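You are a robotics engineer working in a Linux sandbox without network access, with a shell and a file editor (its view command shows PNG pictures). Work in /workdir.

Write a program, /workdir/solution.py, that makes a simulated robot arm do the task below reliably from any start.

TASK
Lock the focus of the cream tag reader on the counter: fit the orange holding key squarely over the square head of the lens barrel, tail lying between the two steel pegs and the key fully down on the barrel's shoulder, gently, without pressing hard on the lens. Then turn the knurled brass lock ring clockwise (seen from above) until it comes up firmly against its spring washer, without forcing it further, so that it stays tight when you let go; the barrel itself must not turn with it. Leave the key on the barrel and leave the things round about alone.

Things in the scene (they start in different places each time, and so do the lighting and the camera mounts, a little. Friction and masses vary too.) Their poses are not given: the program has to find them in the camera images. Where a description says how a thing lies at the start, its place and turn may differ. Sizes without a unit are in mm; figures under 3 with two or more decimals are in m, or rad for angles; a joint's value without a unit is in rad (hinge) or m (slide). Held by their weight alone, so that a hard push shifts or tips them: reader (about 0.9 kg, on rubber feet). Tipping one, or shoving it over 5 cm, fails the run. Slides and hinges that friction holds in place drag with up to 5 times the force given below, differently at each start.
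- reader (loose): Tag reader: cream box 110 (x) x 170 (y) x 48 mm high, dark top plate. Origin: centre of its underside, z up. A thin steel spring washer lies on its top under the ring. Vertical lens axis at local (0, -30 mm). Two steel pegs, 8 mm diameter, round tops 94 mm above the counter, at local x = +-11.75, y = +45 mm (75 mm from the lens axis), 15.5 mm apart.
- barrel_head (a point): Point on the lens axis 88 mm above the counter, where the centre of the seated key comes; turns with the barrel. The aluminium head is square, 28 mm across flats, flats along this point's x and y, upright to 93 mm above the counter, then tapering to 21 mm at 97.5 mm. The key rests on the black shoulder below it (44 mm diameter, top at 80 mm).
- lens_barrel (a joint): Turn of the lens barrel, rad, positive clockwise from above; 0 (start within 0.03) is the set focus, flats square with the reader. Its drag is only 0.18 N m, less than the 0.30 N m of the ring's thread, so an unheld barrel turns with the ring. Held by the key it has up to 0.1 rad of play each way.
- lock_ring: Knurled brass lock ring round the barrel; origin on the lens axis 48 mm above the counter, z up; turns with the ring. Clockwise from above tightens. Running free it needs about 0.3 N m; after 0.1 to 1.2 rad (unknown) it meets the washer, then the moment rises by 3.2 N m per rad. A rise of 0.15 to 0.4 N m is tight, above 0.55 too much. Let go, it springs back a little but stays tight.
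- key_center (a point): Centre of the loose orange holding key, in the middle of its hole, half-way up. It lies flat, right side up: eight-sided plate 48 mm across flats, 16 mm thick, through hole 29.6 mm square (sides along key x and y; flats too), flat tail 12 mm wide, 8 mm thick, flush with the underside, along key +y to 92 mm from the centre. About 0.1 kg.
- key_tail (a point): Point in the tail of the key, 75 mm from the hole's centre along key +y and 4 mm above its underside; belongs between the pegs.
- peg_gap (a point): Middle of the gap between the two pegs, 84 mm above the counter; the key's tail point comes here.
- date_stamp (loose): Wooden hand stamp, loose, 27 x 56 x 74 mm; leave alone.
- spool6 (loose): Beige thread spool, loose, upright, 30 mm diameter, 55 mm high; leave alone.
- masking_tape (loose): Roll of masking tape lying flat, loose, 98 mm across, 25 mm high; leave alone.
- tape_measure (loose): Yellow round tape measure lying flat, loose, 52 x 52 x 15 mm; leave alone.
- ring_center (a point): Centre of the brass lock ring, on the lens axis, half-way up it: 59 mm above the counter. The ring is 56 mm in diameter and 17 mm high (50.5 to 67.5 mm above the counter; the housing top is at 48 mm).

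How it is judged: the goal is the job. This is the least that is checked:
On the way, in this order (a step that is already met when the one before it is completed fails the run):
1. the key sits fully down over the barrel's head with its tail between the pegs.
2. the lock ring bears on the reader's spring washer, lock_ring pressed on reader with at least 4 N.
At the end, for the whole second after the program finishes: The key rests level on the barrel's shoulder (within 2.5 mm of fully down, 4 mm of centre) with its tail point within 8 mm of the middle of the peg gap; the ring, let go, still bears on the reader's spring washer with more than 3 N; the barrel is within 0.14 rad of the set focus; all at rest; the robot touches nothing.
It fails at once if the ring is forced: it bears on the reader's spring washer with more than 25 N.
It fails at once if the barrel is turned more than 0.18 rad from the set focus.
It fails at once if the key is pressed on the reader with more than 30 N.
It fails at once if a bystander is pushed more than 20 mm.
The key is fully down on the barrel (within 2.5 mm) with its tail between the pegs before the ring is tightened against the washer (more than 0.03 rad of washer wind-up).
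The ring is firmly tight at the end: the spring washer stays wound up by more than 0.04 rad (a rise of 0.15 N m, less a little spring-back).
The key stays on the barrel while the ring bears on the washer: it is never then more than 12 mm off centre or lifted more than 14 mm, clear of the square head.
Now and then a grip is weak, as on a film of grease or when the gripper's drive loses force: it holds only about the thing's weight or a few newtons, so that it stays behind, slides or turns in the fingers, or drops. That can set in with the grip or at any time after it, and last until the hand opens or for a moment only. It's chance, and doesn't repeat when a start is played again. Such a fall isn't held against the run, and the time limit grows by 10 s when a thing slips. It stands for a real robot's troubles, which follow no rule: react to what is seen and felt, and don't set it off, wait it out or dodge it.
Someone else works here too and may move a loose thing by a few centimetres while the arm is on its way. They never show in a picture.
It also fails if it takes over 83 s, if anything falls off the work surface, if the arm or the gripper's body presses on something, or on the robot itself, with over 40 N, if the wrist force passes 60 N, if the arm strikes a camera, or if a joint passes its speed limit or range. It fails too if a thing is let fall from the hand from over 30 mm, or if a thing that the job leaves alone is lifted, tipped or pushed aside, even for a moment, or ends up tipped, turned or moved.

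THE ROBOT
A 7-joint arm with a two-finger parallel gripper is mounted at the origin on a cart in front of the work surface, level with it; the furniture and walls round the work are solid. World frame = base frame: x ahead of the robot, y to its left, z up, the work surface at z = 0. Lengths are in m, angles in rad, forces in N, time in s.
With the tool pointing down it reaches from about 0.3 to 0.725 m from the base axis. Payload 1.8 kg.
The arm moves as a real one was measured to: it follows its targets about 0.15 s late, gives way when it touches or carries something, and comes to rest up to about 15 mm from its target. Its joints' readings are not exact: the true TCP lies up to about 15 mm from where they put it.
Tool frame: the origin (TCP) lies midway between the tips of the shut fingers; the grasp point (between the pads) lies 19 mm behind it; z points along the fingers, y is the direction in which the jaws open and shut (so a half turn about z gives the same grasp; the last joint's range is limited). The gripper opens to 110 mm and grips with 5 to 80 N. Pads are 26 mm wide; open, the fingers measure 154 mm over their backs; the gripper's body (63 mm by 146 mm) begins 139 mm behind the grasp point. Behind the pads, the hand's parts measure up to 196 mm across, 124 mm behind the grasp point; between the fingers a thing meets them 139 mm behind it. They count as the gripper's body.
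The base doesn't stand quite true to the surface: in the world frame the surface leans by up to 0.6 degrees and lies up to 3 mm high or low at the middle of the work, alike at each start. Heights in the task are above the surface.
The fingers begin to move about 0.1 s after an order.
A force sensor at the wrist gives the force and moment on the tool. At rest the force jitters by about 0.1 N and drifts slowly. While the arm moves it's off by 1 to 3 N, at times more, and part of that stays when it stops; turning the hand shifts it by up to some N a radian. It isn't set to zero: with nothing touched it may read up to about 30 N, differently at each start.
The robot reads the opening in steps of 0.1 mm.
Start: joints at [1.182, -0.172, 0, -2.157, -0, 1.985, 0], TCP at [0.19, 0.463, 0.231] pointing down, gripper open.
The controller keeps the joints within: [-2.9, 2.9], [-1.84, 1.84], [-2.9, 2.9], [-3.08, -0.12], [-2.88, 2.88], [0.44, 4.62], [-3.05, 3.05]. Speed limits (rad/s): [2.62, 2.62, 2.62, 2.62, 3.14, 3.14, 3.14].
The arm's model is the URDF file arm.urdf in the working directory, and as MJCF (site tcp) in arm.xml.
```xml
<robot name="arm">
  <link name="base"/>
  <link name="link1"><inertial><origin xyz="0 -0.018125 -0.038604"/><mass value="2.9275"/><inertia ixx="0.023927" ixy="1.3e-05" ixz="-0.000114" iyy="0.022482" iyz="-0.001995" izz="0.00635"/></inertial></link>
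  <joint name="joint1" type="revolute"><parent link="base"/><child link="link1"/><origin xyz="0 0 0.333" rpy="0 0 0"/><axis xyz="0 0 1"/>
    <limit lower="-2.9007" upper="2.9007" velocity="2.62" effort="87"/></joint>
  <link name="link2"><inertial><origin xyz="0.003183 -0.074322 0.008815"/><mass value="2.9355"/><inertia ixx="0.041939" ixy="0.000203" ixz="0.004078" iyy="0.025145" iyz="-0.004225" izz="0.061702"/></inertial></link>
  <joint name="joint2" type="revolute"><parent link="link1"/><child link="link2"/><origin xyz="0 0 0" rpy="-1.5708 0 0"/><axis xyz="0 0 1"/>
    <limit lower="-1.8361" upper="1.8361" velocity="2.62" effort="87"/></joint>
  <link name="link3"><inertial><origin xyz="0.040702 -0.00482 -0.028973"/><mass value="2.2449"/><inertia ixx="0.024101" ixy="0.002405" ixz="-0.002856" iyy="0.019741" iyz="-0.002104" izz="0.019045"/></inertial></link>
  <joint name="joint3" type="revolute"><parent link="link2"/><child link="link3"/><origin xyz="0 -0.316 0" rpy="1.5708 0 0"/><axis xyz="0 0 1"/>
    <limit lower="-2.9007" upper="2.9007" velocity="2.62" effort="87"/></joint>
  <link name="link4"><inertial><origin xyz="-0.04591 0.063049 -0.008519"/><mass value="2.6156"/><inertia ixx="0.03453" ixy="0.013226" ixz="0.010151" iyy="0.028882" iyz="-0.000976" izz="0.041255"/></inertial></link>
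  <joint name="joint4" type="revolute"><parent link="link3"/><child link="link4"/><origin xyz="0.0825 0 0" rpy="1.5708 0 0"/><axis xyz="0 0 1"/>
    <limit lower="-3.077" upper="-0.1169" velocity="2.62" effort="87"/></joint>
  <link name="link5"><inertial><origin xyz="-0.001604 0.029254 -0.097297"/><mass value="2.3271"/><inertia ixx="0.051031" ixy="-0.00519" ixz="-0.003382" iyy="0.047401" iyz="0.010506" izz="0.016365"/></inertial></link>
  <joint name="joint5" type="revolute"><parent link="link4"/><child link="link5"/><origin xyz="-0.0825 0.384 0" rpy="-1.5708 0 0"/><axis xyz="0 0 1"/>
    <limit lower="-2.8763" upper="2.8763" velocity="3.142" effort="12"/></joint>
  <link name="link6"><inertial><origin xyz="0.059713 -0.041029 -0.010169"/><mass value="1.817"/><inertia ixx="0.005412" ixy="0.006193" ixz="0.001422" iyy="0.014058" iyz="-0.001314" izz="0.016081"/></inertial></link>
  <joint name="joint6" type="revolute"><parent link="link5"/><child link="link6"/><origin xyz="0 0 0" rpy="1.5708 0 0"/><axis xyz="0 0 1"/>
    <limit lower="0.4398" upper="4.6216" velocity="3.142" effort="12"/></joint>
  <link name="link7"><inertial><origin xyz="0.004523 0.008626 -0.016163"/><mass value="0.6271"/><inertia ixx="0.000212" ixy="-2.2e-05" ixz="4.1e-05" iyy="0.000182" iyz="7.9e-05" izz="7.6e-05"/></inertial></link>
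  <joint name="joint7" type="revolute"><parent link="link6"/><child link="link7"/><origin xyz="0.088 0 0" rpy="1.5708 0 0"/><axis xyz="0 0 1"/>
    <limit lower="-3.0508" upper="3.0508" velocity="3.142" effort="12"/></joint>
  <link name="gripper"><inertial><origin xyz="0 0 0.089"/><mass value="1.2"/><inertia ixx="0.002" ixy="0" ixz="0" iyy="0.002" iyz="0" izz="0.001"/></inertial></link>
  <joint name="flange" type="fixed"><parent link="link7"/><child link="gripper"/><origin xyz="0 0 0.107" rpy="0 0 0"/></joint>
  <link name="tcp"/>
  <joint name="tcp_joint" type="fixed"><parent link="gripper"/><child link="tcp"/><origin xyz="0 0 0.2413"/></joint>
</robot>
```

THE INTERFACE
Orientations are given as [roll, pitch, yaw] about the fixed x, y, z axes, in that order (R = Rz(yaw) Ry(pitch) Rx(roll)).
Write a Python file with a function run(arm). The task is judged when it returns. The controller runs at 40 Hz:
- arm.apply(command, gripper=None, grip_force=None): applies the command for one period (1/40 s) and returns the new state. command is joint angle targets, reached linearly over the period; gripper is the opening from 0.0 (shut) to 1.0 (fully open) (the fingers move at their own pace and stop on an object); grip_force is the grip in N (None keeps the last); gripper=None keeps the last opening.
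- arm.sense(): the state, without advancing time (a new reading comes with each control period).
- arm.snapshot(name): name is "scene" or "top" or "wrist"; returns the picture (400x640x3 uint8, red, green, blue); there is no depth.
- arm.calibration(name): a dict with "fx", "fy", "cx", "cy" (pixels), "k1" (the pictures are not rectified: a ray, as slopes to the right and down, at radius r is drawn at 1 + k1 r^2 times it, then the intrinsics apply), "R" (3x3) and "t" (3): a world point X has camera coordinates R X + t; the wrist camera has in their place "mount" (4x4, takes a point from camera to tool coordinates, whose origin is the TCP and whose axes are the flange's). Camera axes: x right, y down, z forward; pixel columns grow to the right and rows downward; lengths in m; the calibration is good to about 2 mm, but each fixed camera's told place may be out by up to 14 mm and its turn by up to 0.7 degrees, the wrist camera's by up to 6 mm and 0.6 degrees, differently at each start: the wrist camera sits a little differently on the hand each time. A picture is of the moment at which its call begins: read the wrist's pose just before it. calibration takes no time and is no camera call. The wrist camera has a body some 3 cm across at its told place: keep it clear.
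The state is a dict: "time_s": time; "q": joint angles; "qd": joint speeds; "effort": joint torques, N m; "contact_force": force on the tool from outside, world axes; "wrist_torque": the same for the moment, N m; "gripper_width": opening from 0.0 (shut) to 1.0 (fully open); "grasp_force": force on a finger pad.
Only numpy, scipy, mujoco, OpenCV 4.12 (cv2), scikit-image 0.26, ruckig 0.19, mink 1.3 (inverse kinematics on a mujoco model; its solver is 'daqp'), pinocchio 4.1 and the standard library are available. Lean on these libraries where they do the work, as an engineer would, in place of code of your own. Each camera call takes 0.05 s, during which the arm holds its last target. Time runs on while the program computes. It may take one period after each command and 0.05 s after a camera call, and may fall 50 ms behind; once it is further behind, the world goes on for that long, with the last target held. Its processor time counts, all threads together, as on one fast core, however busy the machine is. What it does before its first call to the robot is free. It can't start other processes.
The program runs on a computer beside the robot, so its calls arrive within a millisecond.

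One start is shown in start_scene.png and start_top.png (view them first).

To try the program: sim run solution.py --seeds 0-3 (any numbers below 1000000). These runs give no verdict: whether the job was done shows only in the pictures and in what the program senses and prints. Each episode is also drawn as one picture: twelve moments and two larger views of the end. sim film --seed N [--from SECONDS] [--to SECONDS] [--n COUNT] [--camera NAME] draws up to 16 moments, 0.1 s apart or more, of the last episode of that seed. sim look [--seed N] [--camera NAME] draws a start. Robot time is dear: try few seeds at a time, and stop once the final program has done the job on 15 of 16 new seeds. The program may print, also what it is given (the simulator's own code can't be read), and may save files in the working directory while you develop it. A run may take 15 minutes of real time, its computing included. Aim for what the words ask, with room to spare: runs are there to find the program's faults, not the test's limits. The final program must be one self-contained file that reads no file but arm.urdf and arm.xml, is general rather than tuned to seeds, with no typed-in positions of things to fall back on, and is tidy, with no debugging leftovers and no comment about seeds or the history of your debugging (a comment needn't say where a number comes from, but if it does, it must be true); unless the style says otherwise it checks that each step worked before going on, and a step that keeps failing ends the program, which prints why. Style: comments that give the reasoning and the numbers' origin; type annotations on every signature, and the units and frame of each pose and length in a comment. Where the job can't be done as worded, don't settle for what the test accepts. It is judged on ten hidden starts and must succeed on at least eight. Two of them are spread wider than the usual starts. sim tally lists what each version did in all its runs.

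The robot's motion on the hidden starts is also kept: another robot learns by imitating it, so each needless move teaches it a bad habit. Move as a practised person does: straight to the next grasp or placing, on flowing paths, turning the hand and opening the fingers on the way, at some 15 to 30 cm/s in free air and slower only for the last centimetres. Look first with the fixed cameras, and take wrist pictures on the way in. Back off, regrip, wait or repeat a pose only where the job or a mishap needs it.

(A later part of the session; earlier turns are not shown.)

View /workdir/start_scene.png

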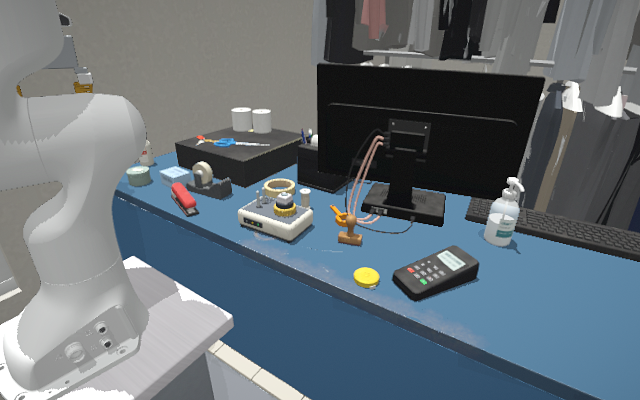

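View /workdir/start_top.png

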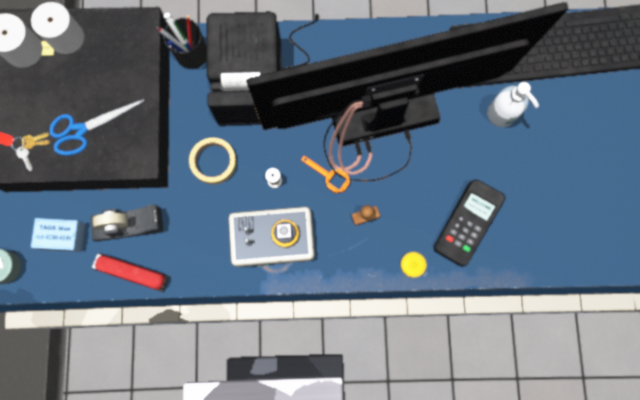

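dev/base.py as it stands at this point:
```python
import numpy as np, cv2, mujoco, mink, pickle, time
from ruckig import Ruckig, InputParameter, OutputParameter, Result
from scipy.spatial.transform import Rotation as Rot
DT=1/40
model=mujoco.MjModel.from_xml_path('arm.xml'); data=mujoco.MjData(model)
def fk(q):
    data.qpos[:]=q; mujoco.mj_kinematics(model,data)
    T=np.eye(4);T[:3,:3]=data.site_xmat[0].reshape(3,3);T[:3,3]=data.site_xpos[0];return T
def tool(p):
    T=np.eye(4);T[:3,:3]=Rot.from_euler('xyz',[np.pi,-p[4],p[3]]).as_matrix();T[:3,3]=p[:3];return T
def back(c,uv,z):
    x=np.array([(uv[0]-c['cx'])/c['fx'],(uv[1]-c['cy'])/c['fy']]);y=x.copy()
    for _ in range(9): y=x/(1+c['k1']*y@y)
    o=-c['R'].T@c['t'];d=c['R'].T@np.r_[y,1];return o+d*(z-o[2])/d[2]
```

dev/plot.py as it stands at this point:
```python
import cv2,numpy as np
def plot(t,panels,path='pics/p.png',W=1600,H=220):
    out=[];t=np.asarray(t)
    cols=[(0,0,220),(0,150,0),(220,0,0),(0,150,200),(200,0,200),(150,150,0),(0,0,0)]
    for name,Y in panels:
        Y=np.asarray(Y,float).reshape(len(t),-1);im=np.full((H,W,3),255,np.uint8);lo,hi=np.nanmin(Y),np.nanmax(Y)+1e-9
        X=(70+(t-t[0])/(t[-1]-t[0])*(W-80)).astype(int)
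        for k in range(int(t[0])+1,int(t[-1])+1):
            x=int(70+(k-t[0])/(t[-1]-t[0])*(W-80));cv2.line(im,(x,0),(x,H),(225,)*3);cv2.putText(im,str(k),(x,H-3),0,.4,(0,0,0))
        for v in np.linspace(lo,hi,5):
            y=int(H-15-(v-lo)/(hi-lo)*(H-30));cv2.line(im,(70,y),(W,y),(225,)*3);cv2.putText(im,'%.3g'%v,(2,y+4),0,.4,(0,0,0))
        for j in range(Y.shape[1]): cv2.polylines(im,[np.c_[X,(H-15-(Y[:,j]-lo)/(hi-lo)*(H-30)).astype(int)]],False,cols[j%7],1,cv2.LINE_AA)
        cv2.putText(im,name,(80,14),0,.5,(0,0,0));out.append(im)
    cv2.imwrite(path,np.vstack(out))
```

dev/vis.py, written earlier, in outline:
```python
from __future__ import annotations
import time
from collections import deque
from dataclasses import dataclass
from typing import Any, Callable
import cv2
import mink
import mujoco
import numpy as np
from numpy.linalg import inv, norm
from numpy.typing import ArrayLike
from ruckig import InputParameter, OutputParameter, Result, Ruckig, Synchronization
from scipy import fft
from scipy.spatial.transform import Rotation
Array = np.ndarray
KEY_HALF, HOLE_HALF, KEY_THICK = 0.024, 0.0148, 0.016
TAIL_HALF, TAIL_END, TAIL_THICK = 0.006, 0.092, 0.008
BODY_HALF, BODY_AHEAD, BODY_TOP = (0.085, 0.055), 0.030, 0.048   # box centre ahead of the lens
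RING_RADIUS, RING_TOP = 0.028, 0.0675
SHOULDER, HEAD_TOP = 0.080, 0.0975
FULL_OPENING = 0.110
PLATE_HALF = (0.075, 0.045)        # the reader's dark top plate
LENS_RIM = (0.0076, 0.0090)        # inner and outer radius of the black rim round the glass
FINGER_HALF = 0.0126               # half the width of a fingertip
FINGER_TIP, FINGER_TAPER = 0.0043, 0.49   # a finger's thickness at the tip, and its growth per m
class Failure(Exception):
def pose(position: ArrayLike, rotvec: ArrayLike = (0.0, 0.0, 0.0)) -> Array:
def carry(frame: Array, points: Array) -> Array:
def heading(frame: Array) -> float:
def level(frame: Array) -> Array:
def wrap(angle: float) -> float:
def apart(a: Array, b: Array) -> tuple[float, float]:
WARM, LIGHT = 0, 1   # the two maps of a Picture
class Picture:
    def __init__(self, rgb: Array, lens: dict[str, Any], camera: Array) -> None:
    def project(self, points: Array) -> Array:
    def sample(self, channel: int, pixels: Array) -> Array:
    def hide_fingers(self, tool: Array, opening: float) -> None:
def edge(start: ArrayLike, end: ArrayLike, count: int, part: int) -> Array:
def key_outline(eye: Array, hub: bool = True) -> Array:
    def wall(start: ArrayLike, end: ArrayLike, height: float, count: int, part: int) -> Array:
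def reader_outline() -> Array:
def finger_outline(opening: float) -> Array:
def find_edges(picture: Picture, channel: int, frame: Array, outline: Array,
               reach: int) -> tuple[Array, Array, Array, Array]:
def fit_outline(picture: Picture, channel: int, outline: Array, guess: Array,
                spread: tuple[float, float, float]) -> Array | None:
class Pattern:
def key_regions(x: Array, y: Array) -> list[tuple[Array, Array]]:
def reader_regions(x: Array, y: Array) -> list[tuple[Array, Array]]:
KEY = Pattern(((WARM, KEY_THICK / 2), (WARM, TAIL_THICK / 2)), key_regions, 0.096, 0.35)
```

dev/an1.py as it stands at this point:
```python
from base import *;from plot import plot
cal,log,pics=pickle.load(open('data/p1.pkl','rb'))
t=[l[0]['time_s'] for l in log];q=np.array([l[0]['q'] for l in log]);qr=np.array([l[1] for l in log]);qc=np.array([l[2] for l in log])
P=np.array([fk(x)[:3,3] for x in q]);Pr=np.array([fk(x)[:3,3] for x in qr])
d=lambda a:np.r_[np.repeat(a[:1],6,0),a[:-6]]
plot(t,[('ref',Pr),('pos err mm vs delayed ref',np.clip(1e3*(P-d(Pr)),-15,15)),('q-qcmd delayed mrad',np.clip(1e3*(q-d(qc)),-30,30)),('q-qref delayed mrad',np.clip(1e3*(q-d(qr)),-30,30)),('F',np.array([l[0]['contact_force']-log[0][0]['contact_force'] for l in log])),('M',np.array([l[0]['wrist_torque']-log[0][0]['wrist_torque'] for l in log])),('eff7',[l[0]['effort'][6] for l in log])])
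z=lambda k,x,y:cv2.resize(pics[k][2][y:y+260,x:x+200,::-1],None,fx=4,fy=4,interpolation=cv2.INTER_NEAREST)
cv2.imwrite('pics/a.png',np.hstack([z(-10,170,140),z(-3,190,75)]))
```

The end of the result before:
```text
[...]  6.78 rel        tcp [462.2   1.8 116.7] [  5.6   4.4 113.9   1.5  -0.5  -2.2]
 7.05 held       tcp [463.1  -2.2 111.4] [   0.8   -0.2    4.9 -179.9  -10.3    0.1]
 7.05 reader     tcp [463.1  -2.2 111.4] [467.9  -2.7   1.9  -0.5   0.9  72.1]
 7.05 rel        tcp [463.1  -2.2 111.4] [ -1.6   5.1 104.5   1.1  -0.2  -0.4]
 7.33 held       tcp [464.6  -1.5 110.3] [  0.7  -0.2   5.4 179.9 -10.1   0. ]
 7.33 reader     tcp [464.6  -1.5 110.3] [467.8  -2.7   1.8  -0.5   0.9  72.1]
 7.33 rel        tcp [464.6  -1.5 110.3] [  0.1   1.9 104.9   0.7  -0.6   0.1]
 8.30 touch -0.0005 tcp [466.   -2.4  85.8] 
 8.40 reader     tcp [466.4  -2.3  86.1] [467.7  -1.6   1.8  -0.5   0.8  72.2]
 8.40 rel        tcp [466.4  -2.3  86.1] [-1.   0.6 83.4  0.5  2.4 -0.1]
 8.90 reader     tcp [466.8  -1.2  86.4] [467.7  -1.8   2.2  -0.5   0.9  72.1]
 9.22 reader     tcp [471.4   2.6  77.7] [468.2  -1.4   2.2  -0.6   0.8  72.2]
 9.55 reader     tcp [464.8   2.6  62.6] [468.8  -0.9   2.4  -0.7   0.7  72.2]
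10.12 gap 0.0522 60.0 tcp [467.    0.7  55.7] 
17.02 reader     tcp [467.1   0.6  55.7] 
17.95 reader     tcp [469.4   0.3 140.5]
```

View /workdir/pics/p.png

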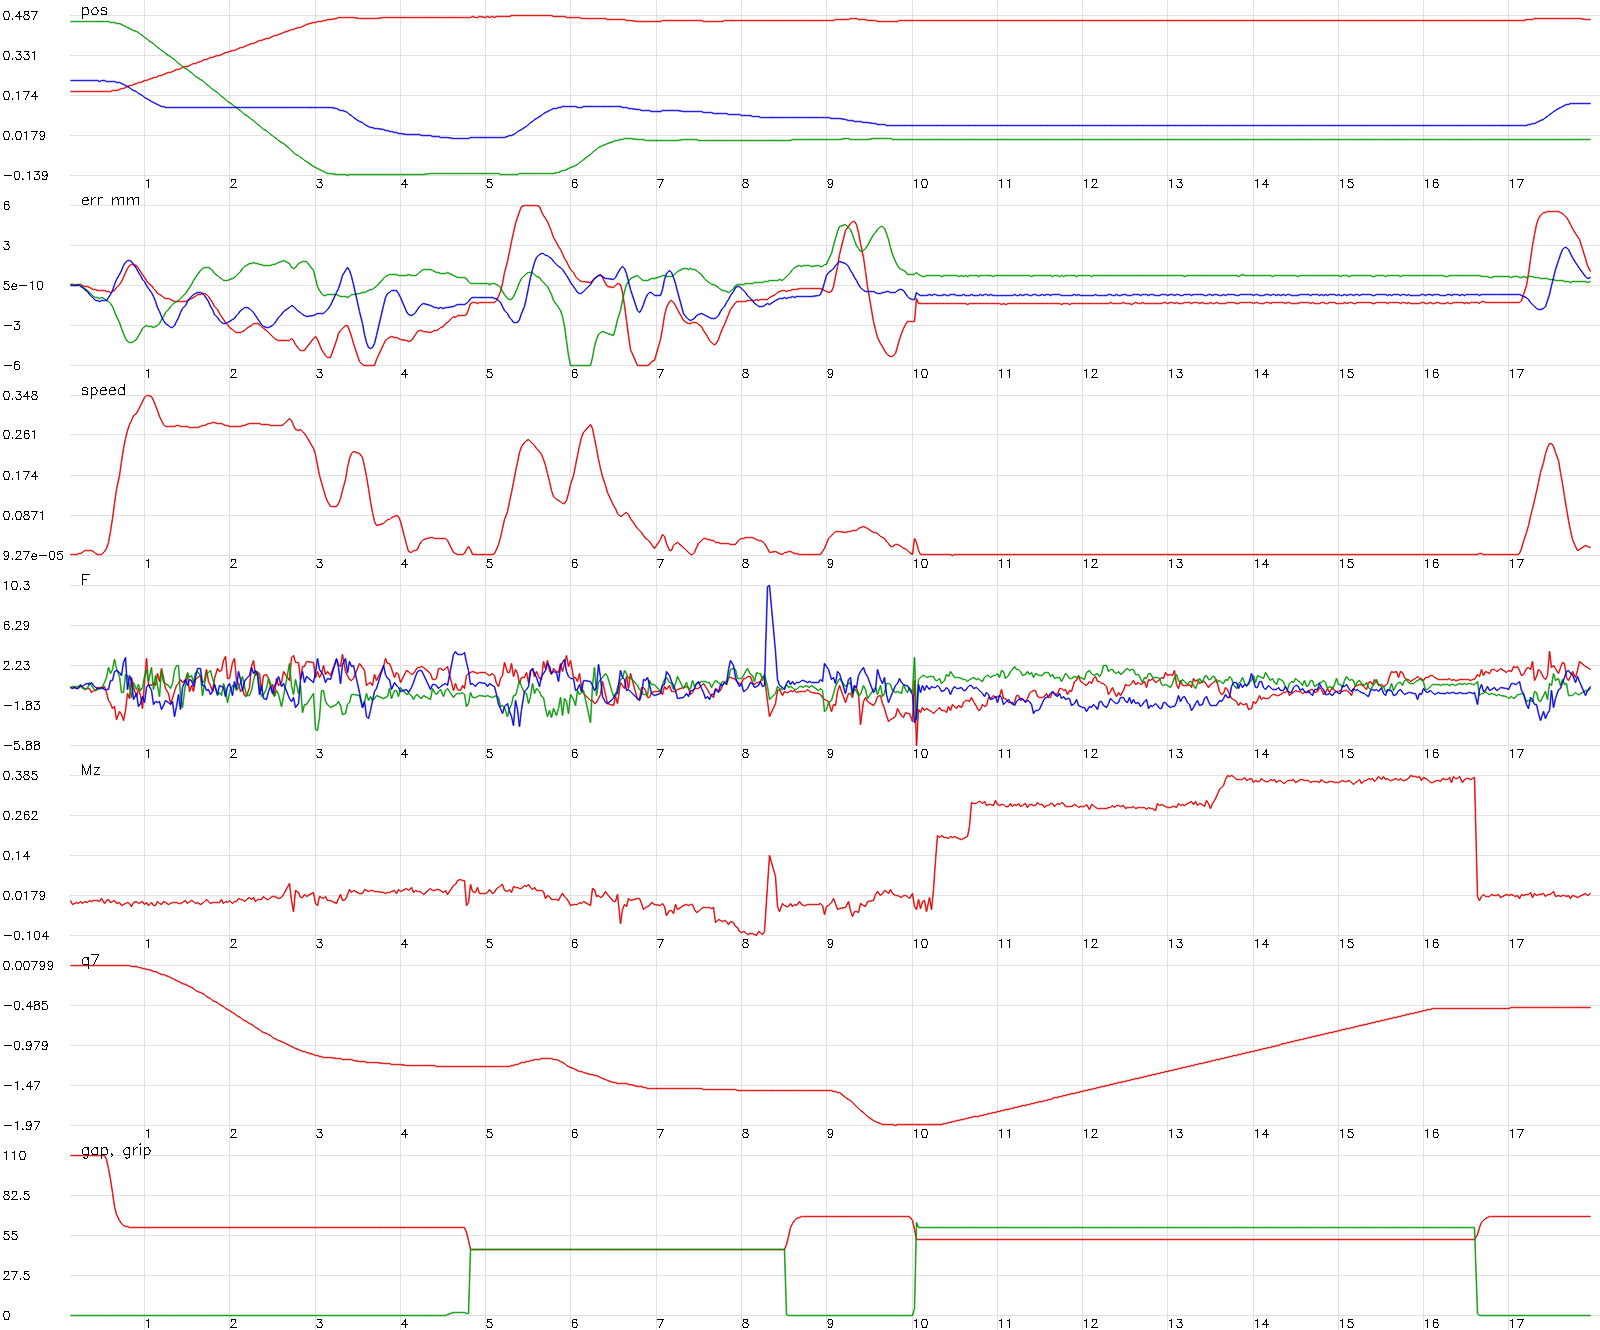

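```bash
cd /workdir; cat > dev/wp.py <<'E'
import pickle,sys,cv2,numpy as np
L=pickle.load(open(sys.argv[1],'rb'));lo=float(sys.argv[2]);hi=float(sys.argv[3])
P=[p for p in L['pics'] if lo<=p[1]['time_s']<=hi]
if len(P)>12:P=[P[i] for i in np.linspace(0,len(P)-1,12).astype(int)]
ims=[cv2.putText(p[2][:,80:530,::-1].copy(),'%.2f'%p[1]['time_s'],(5,20),0,.7,(0,0,255),2) for p in P]
ims+=[ims[0]*0]*(-len(ims)%4)
cv2.imwrite('pics/a.png',np.vstack([np.hstack(ims[i:i+4]) for i in range(0,len(ims),4)]))
E
python dev/wp.py data/r_41148331.pkl 4.4 20
cat > dev/an7.py <<'E'
from base import *;from plot import plot;import sys
L=pickle.load(open(sys.argv[1],'rb'));log=L['log'][:370]
t=np.array([l[0]['time_s'] for l in log]);g=lambda k:np.array([l[0][k] for l in log]);q=g('q');qd=g('qd');qr=np.array([l[2] for l in log])
tau=[]
qdd=np.gradient(qd,t,axis=0)
for x,v,a,e in zip(q,qd,qdd,g('effort')):
    data.qpos[:]=x;data.qvel[:]=v;mujoco.mj_forward(model,data);m=np.zeros(7);mujoco.mj_mulM(model,data,m,a);tau.append(e-data.qfrc_bias-m)
tau=np.array(tau)
plot(t,[(f'j{j+1} tau, 10qd, err/10mrad',np.c_[tau[:,j],np.clip(10*qd[:,j],-1,1),100*(qr-q)[:,j]]) for j in range(7)],H=200)
E
python dev/an7.py data/r_41148331.pkl
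```

View /workdir/pics/a.png

View /workdir/pics/p.png

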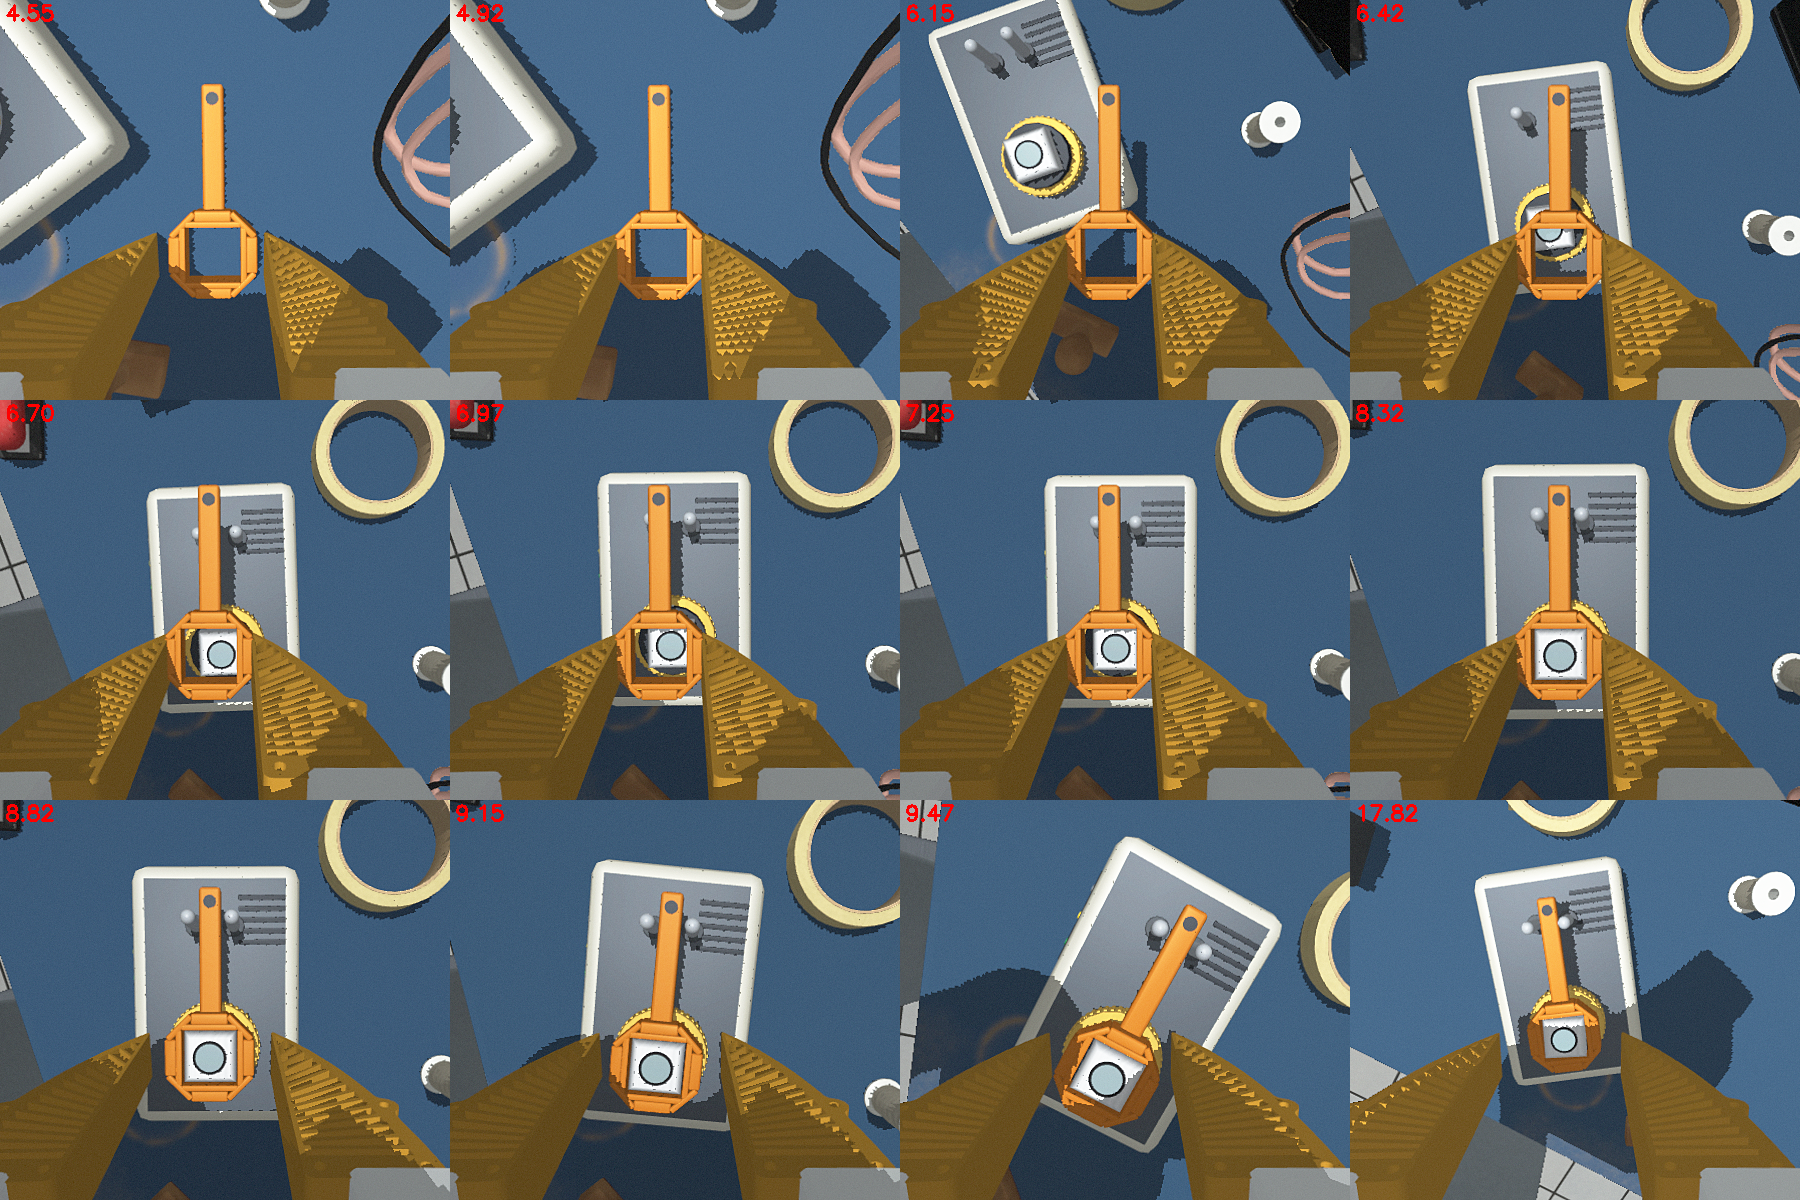

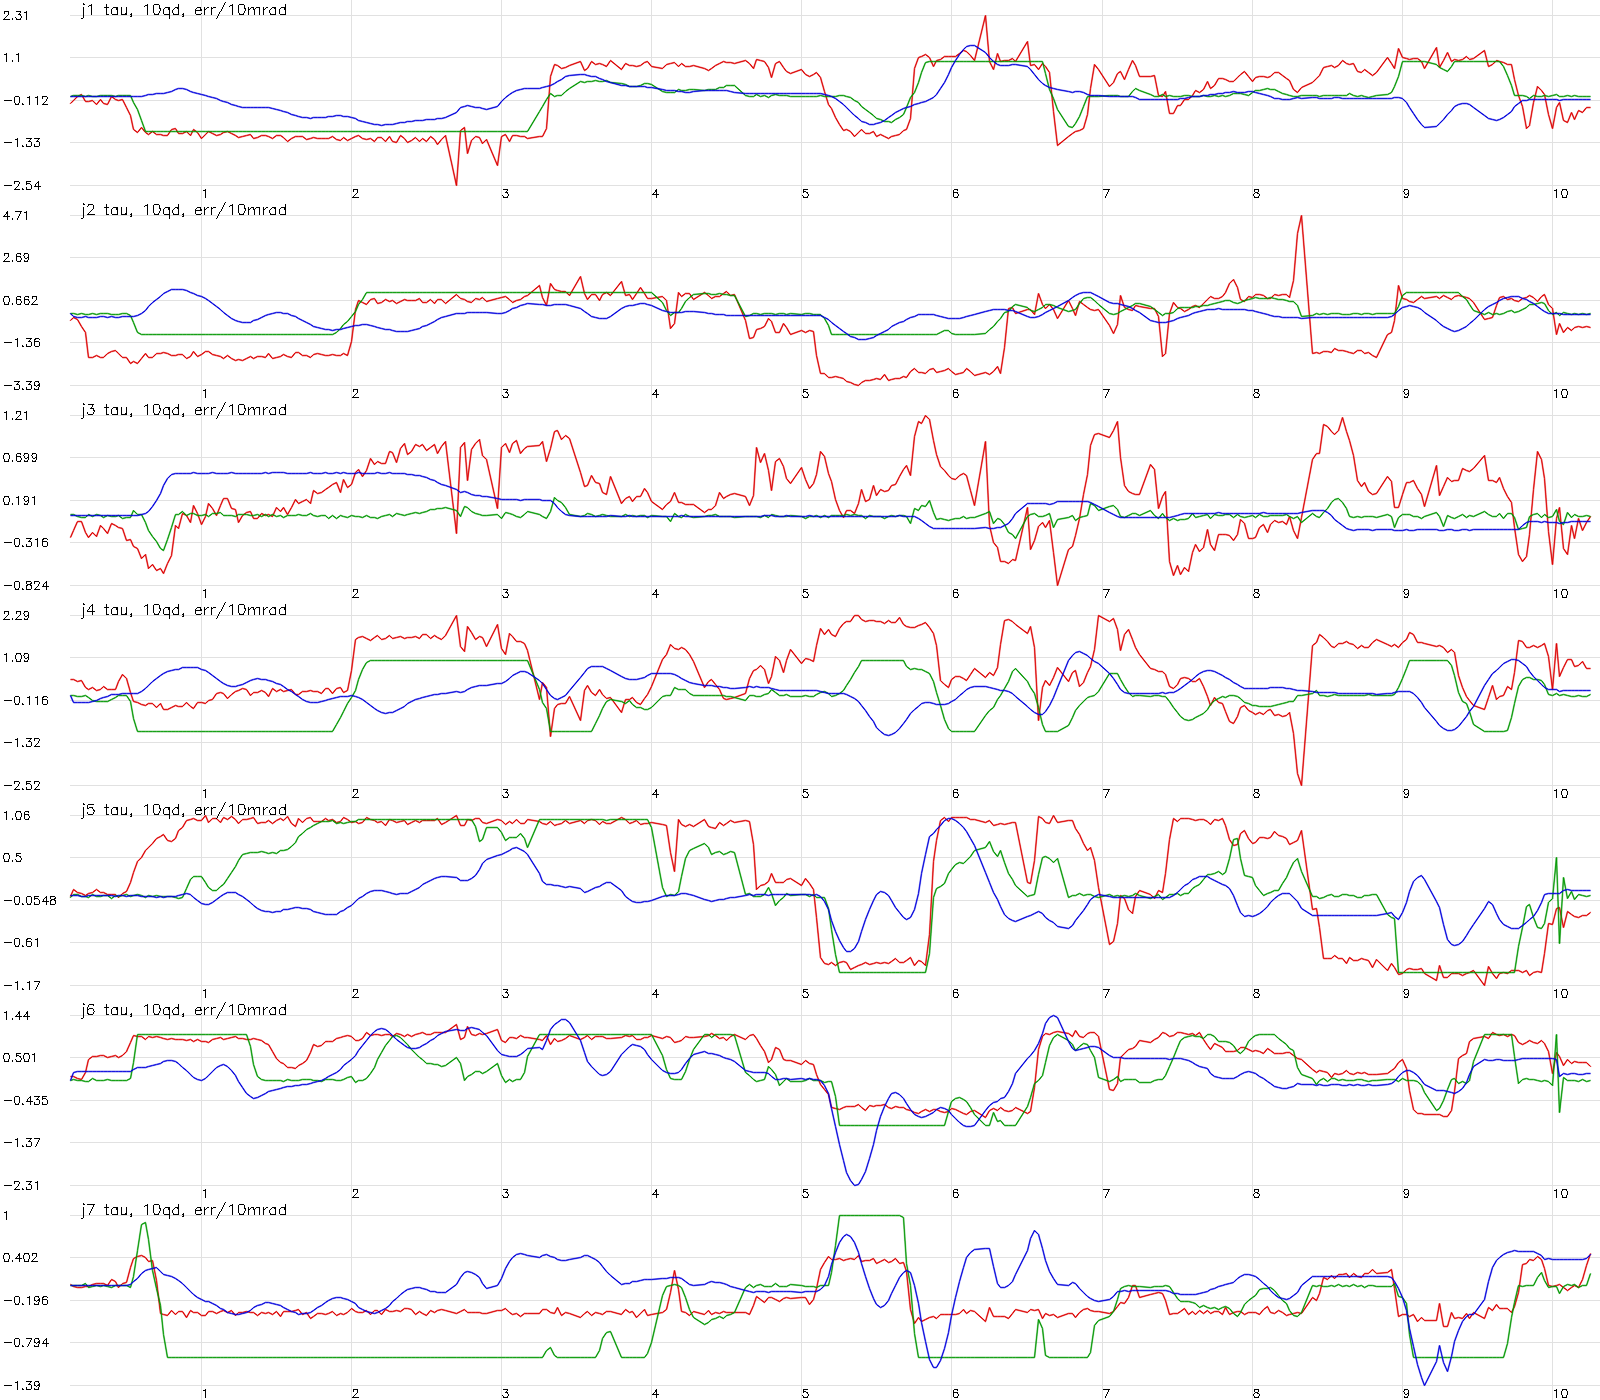

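```bash
cd /workdir; cat > dev/an8.py <<'E'
from base import *;from plot import plot
np.set_printoptions(precision=3,suppress=True,linewidth=200)
def prep(log,ci):
    t=np.array([l[0]['time_s'] for l in log]);q=np.array([l[0]['q'] for l in log]);qd=np.array([l[0]['qd'] for l in log]);qc=np.array([l[ci] for l in log]);ef=np.array([l[0]['effort'] for l in log])
    G=[];Js=[]
    for x,v in zip(q,qd):
        data.qpos[:]=x;data.qvel[:]=v;mujoco.mj_forward(model,data);G.append(data.qfrc_bias.copy())
        jp=np.zeros((3,7));jr=jp.copy();mujoco.mj_jacSite(model,data,jp,jr,0);Js.append(np.r_[jp,jr])
    tk=np.r_[t-DT+1e-6,t];qk=np.r_[np.r_[qc[:1],qc[:-1]],qc];o=np.argsort(tk)
    return t,q,qd,ef-np.array(G),np.array(Js),tk[o],qk[o],np.array([fk(x)[:3,2] for x in q]),np.array(G)
D=[prep(pickle.load(open('data/p1.pkl','rb'))[1],2),prep(pickle.load(open('data/r_41148331.pkl','rb'))['log'],1)]
def fit(off,lags):
    A=[];Y=[]
    for t,q,qd,tau,Js,tk,qk,Rz,G in D:
        es=[np.array([np.interp(t-lag,tk,qk[:,j]) for j in range(7)]).T for lag in lags]
        e=np.mean(es,0)-q
        for k in range(len(t)):
            J=Js[k].copy();r=-off*Rz[k];J[:3]+=np.cross(J[3:].T,r).T
            P=J[:3].T@J[:3];R=J[3:].T@J[3:]
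            A.append(np.c_[np.diag(e[k]),P@e[k],R@e[k],-np.diag(qd[k]),-P@qd[k],-R@qd[k],np.eye(7),G[k]]);Y.append(tau[k])
    A=np.vstack(A);Y=np.ravel(Y);x=np.linalg.lstsq(A,Y,rcond=None)[0];r=(A@x-Y).reshape(-1,7);return x,r
for off in (0.2,.2413,.28):
  for lags in ([.05],[.06],[.065],[.07],[.08],[.04,.06,.08],[.03,.05,.07,.09]):
    x,r=fit(off,lags);print(off,lags,r.std().round(3),x[:18].round(1),x[18:].round(2))
E
python dev/an8.py
```

```text
0.2 [0.05] 0.205 [ 40.1  40.2  52.5  21.6  35.6  25.   10.5 607.3  10.6   6.7   7.    2.8   5.8   4.1   2.5   1.4  30.9   1.3] [-0.05  0.   -0.06  0.16  0.04  0.   -0.   -0.  ]
0.2 [0.06] 0.159 [ 41.   41.2  52.   23.1  36.2  25.7  10.8 678.   11.6   6.3   7.3   3.2   6.1   3.9   2.5   1.3  30.6   1.4] [-0.05  0.08 -0.07  0.09  0.03 -0.02 -0.   -0.  ]
0.2 [0.065] 0.152 [ 41.   41.8  51.7  23.5  36.3  26.   10.8 709.1  11.9   6.1   7.5   3.2   6.1   3.7   2.4   1.3  29.9   1.4] [-0.05  0.11 -0.07  0.06  0.02 -0.02 -0.   -0.  ]
0.2 [0.07] 0.163 [ 40.7  42.5  51.2  23.6  36.3  26.3  10.8 734.3  12.    5.8   7.6   3.    6.1   3.6   2.4   1.2  28.5   1.3] [-0.06  0.15 -0.08  0.03  0.02 -0.03 -0.   -0.  ]
0.2 [0.08] 0.215 [ 39.7  44.5  50.2  23.1  36.2  27.   10.8 774.8  11.7   5.2   7.8   2.5   5.9   3.2   2.2   1.1  24.6   1.2] [-0.06  0.22 -0.09 -0.02  0.02 -0.04 -0.   -0.  ]
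0.2 [0.04, 0.06, 0.08] 0.162 [ 41.5  41.4  52.3  23.1  36.2  25.8  10.8 679.2  11.5   6.4   7.3   3.6   6.1   3.9   2.5   1.3  30.7   1.4] [-0.05  0.07 -0.07  0.1   0.03 -0.01 -0.   -0.  ]
0.2 [0.03, 0.05, 0.07, 0.09] 0.172 [ 41.7  41.5  52.4  23.   36.2  25.8  10.8 676.6  11.4   6.5   7.3   3.7   6.    3.8   2.5   1.3  30.4   1.3] [-0.05  0.06 -0.07  0.11  0.03 -0.01 -0.   -0.  ]
0.2413 [0.05] 0.185 [ 38.5  30.   52.4  24.3  34.6  24.3   9.8 645.8  13.4   6.4   6.3   3.7   6.    3.8   2.3   1.3  34.1   1.8] [ 0.    0.1  -0.    0.1   0.02 -0.01 -0.    0.  ]
0.2413 [0.06] 0.116 [ 39.2  28.9  51.8  26.3  35.3  24.7  10.  729.2  15.1   6.    6.5   4.3   6.3   3.7   2.2   1.2  34.3   2. ] [ 0.01  0.18 -0.    0.03  0.01 -0.03 -0.    0.  ]
0.2413 [0.065] 0.099 [ 39.2  28.5  51.3  26.8  35.5  24.9  10.  766.5  15.7   5.7   6.6   4.4   6.4   3.5   2.1   1.2  33.7   2. ] [ 0.01  0.22 -0.   -0.01  0.01 -0.04 -0.    0.  ]
0.2413 [0.07] 0.111 [ 38.8  28.5  50.7  27.   35.6  25.1   9.9 796.9  16.1   5.4   6.7   4.3   6.4   3.4   2.    1.1  32.4   2. ] [ 0.01  0.26 -0.01 -0.04  0.   -0.05 -0.    0.  ]
0.2413 [0.08] 0.176 [ 37.9  29.2  49.4  26.7  35.6  25.6   9.7 847.5  16.3   4.8   7.    3.8   6.2   3.    1.9   1.   28.5   1.9] [ 0.    0.32 -0.01 -0.09  0.   -0.06 -0.    0.  ]
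0.2413 [0.04, 0.06, 0.08] 0.119 [ 39.7  28.9  52.   26.3  35.3  24.8  10.  731.7  15.1   6.1   6.5   4.8   6.3   3.7   2.2   1.2  34.5   2. ] [ 0.01  0.17 -0.    0.03  0.01 -0.03 -0.    0.  ]
0.2413 [0.03, 0.05, 0.07, 0.09] 0.134 [ 39.9  29.1  52.1  26.1  35.3  24.9  10.  729.1  14.9   6.1   6.5   4.9   6.3   3.6   2.2   1.2  34.3   2. ] [ 0.01  0.17 -0.    0.04  0.01 -0.03 -0.    0.  ]
0.28 [0.05] 0.225 [ 39.   23.2  52.   28.7  32.9  22.6   9.6 635.4  14.6   6.3   5.7   3.7   6.3   3.6   1.9   1.3  33.7   2.1] [ 0.05  0.24  0.05  0.02  0.01 -0.02 -0.    0.01]
0.28 [0.06] 0.176 [ 39.8  20.9  51.4  31.2  33.7  22.7   9.6 718.   16.7   5.9   5.9   4.4   6.6   3.5   1.8   1.2  33.9   2.3] [ 0.06  0.34  0.05 -0.06 -0.   -0.05 -0.    0.01]
0.28 [0.065] 0.167 [ 39.8  20.1  51.   32.1  34.   22.7   9.6 754.4  17.6   5.7   6.    4.5   6.7   3.4   1.7   1.2  33.2   2.4] [ 0.06  0.39  0.06 -0.1  -0.01 -0.06 -0.    0.01]
0.28 [0.07] 0.176 [ 39.4  19.6  50.4  32.5  34.1  22.7   9.5 783.4  18.1   5.4   6.1   4.4   6.7   3.2   1.6   1.1  31.8   2.4] [ 0.06  0.43  0.06 -0.14 -0.01 -0.07 -0.    0.01]
0.28 [0.08] 0.226 [ 38.6  19.8  49.2  32.5  34.2  22.9   9.3 830.3  18.6   4.8   6.4   4.    6.5   2.9   1.4   1.   27.7   2.3] [ 0.06  0.51  0.05 -0.2  -0.01 -0.08 -0.    0.01]
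0.28 [0.04, 0.06, 0.08] 0.178 [ 40.3  20.8  51.7  31.3  33.8  22.8   9.7 721.2  16.7   6.    5.9   4.8   6.6   3.5   1.8   1.2  34.1   2.3] [ 0.06  0.34  0.05 -0.06 -0.   -0.05 -0.    0.01]
0.28 [0.03, 0.05, 0.07, 0.09] 0.187 [ 40.5  21.   51.8  31.1  33.7  22.9   9.7 718.9  16.6   6.1   5.9   5.    6.6   3.4   1.8   1.2  33.9   2.3] [ 0.06  0.33  0.05 -0.05 -0.   -0.05 -0.    0.01]
```

```bash
cd /workdir; cat > dev/an9.py <<'E'
from base import fk,pickle,time,model,data,mujoco;import vis,sys;from vis import *
np.set_printoptions(precision=2,suppress=True,linewidth=200)
L=pickle.load(open('data/r_41148331.pkl','rb'));W=L['wrist'];pics=L['pics']
mount=calibrate_mount(pics[1][2],W,.11)
def show(T): return None if T is None else np.r_[T[:3,3]*1e3,Rotation.from_matrix(T[:3,:3]).as_euler('xyz',degrees=True)]
held=pose((.0008,0,.0047))@pose((0,0,0),(0,-.176,0))@pose((0,0,0),(np.pi,0,0));out=[]
for n,s,im in pics:
    if not any(abs(s['time_s']-x)<.03 for x in(4.92,7.25,8.32,8.82)):continue
    p=Picture(im,W,mount);w=s['gripper_width']*.11
    o=finger_outline(w);f,nr,u,v=find_edges(p,WARM,np.eye(4),o,5);print('finger res',np.nanmedian(np.where(u,((f-p.project(o[:,:3]))*nr).sum(1),np.nan).reshape(6,-1),1))
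    p.hide_fingers(np.eye(4),w)
    o=key_outline(carry(inv(held),mount[:3,3]),False);k=fit_outline(p,WARM,o,held,(.002,.02,.05));print(show(k))
    I=cv2.resize(im[70:310,230:350,::-1],None,fx=4,fy=4,interpolation=cv2.INTER_NEAREST)
    f,nr,u,v=find_edges(p,WARM,held,o,3);print(np.where(u,((f-p.project(carry(held,o[:,:3])))*nr).sum(1),np.nan)[:36].reshape(4,9))
    for x,y in zip(p.project(carry(held,o[:,:3])),f):cv2.circle(I,((x-(230,70)+.5)*4).astype(int),1,(255,0,0),-1);cv2.circle(I,((y-(230,70)+.5)*4).astype(int),1,(0,255,0),-1)
    out.append(I)
cv2.imwrite('pics/a.png',np.hstack(out))
# friction
rows=[]
for log,t0,t1 in((L['log'],5.0,8.0),(pickle.load(open('data/p1.pkl','rb'))[1],99,99)):
  t=np.array([l[0]['time_s'] for l in log]);qd=np.array([l[0]['qd'] for l in log]);qdd=np.gradient(qd,t,axis=0)
  for l,a in zip(log,qdd):
    s=l[0]
    if t0<99 and s['time_s']>7.4:continue
    data.qpos[:]=s['q'];data.qvel[:]=s['qd'];mujoco.mj_forward(model,data);m=np.zeros(7);mujoco.mj_mulM(model,data,m,a);J=np.zeros((3,7));mujoco.mj_jacSite(model,data,J,None,0)
    rows.append((s['qd'],data.qfrc_bias.copy(),s['effort']-data.qfrc_bias-m-J[2]*(t0<s['time_s']<t1)))
v,G,T=map(np.array,zip(*rows))
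for j in range(7):
    k=abs(v[:,j])>.02;sg=np.sign(v[k,j]);A=np.c_[sg,sg*abs(G[k,j]),v[k,j],G[k,j]];x=np.linalg.lstsq(A,T[k,j],rcond=None)[0];print(j+1,x*[1,100,1,100],(A@x-T[k,j]).std(),abs(G[k,j]).min().round(1),abs(G[k,j]).max().round(1))
E
python dev/an9.py
```

View /workdir/pics/a.png

```text
finger res [ 0.    5.2   0.24  0.07   nan -0.  ]
[  0.74  -0.15   4.89 179.44 -10.21   0.06]
[[-0.23 -0.17 -0.11 -0.08 -0.04 -0.02  0.01 -0.03 -0.01]
 [ 0.68  0.71  0.74  0.81  0.82  0.84  0.82  0.76  0.8 ]
 [-0.11 -0.08 -0.1  -0.01  0.01  0.03  0.06  0.1   0.17]
 [-0.06 -0.05 -0.    0.04 -0.09 -0.11 -0.04  0.03 -0.18]]
finger res [ 0.03  5.04  0.12 -0.23   nan -0.09]
[   0.67   -0.21    5.58 -179.94  -10.02    0.05]
[[-0.26 -0.23 -0.41 -0.29 -0.24 -0.2  -0.12 -0.13 -0.08]
 [ 0.31  0.36  0.36  0.44  0.47  0.54  0.57  1.29  0.65]
 [ 1.93  0.92  0.22  0.11  0.7   1.79  0.02  0.02  0.2 ]
 [-0.11 -0.22 -0.29  0.92  0.   -0.1   0.   -0.03  0.33]]
finger res [-0.12 -0.91  0.12 -0.22   nan -0.12]
[  1.18  -0.16   0.92 179.96 -12.89   0.12]
[[-0.39 -0.41 -0.31 -0.24 -0.25 -0.14 -0.16 -0.1  -0.11]
 [ 0.41  0.46  0.52  0.65  0.65  0.64  0.47  0.56  0.57]
 [-3.04 -3.09 -3.05 -3.03 -3.   -2.92 -2.93 -2.88 -2.8 ]
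 [-1.04 -1.04 -1.21 -1.1  -1.07 -1.03 -1.1  -0.99 -0.99]]
finger res [ 0.01  0.09 -0.02 -0.13  0.08 -0.06]
[   0.26   -0.2     0.26 -179.76  -13.3     0.51]
[[ 1.32  1.29  1.31  1.37  1.45  1.56  1.58  1.71  1.66]
 [ 0.18  0.2   0.24  0.25  0.26  0.26  0.36  0.34  0.34]
 [  nan   nan   nan   nan   nan   nan   nan   nan   nan]
 [-1.68 -1.35 -1.25 -1.24 -1.19 -1.59 -1.56 -1.46 -1.28]]
1 [ 0.99 23.27  0.28 16.63] 0.17130780386753708 0.0 0.5
2 [0.79 2.69 0.26 2.88] 0.19879208723319325 13.0 34.5
3 [  0.76 -59.41   3.33 -53.42] 0.16942165351877536 0.0 0.6
4 [ 1.16 -1.75  0.27  3.51] 0.1829190942269487 19.6 25.1
5 [0.88 3.82 0.32 4.93] 0.04790759920777105 0.2 0.8
6 [ 0.5  13.14 -0.11  3.75] 0.05888655936090074 2.6 2.9
7 [ 0.37 29.8   0.04 96.25] 0.037816817628312786 0.0 0.0
/workdir/dev/an9.py:10: RuntimeWarning: All-NaN slice encountered
  o=finger_outline(w);f,nr,u,v=find_edges(p,WARM,np.eye(4),o,5);print('finger res',np.nanmedian(np.where(u,((f-p.project(o[:,:3]))*nr).sum(1),np.nan).reshape(6,-1),1))
```

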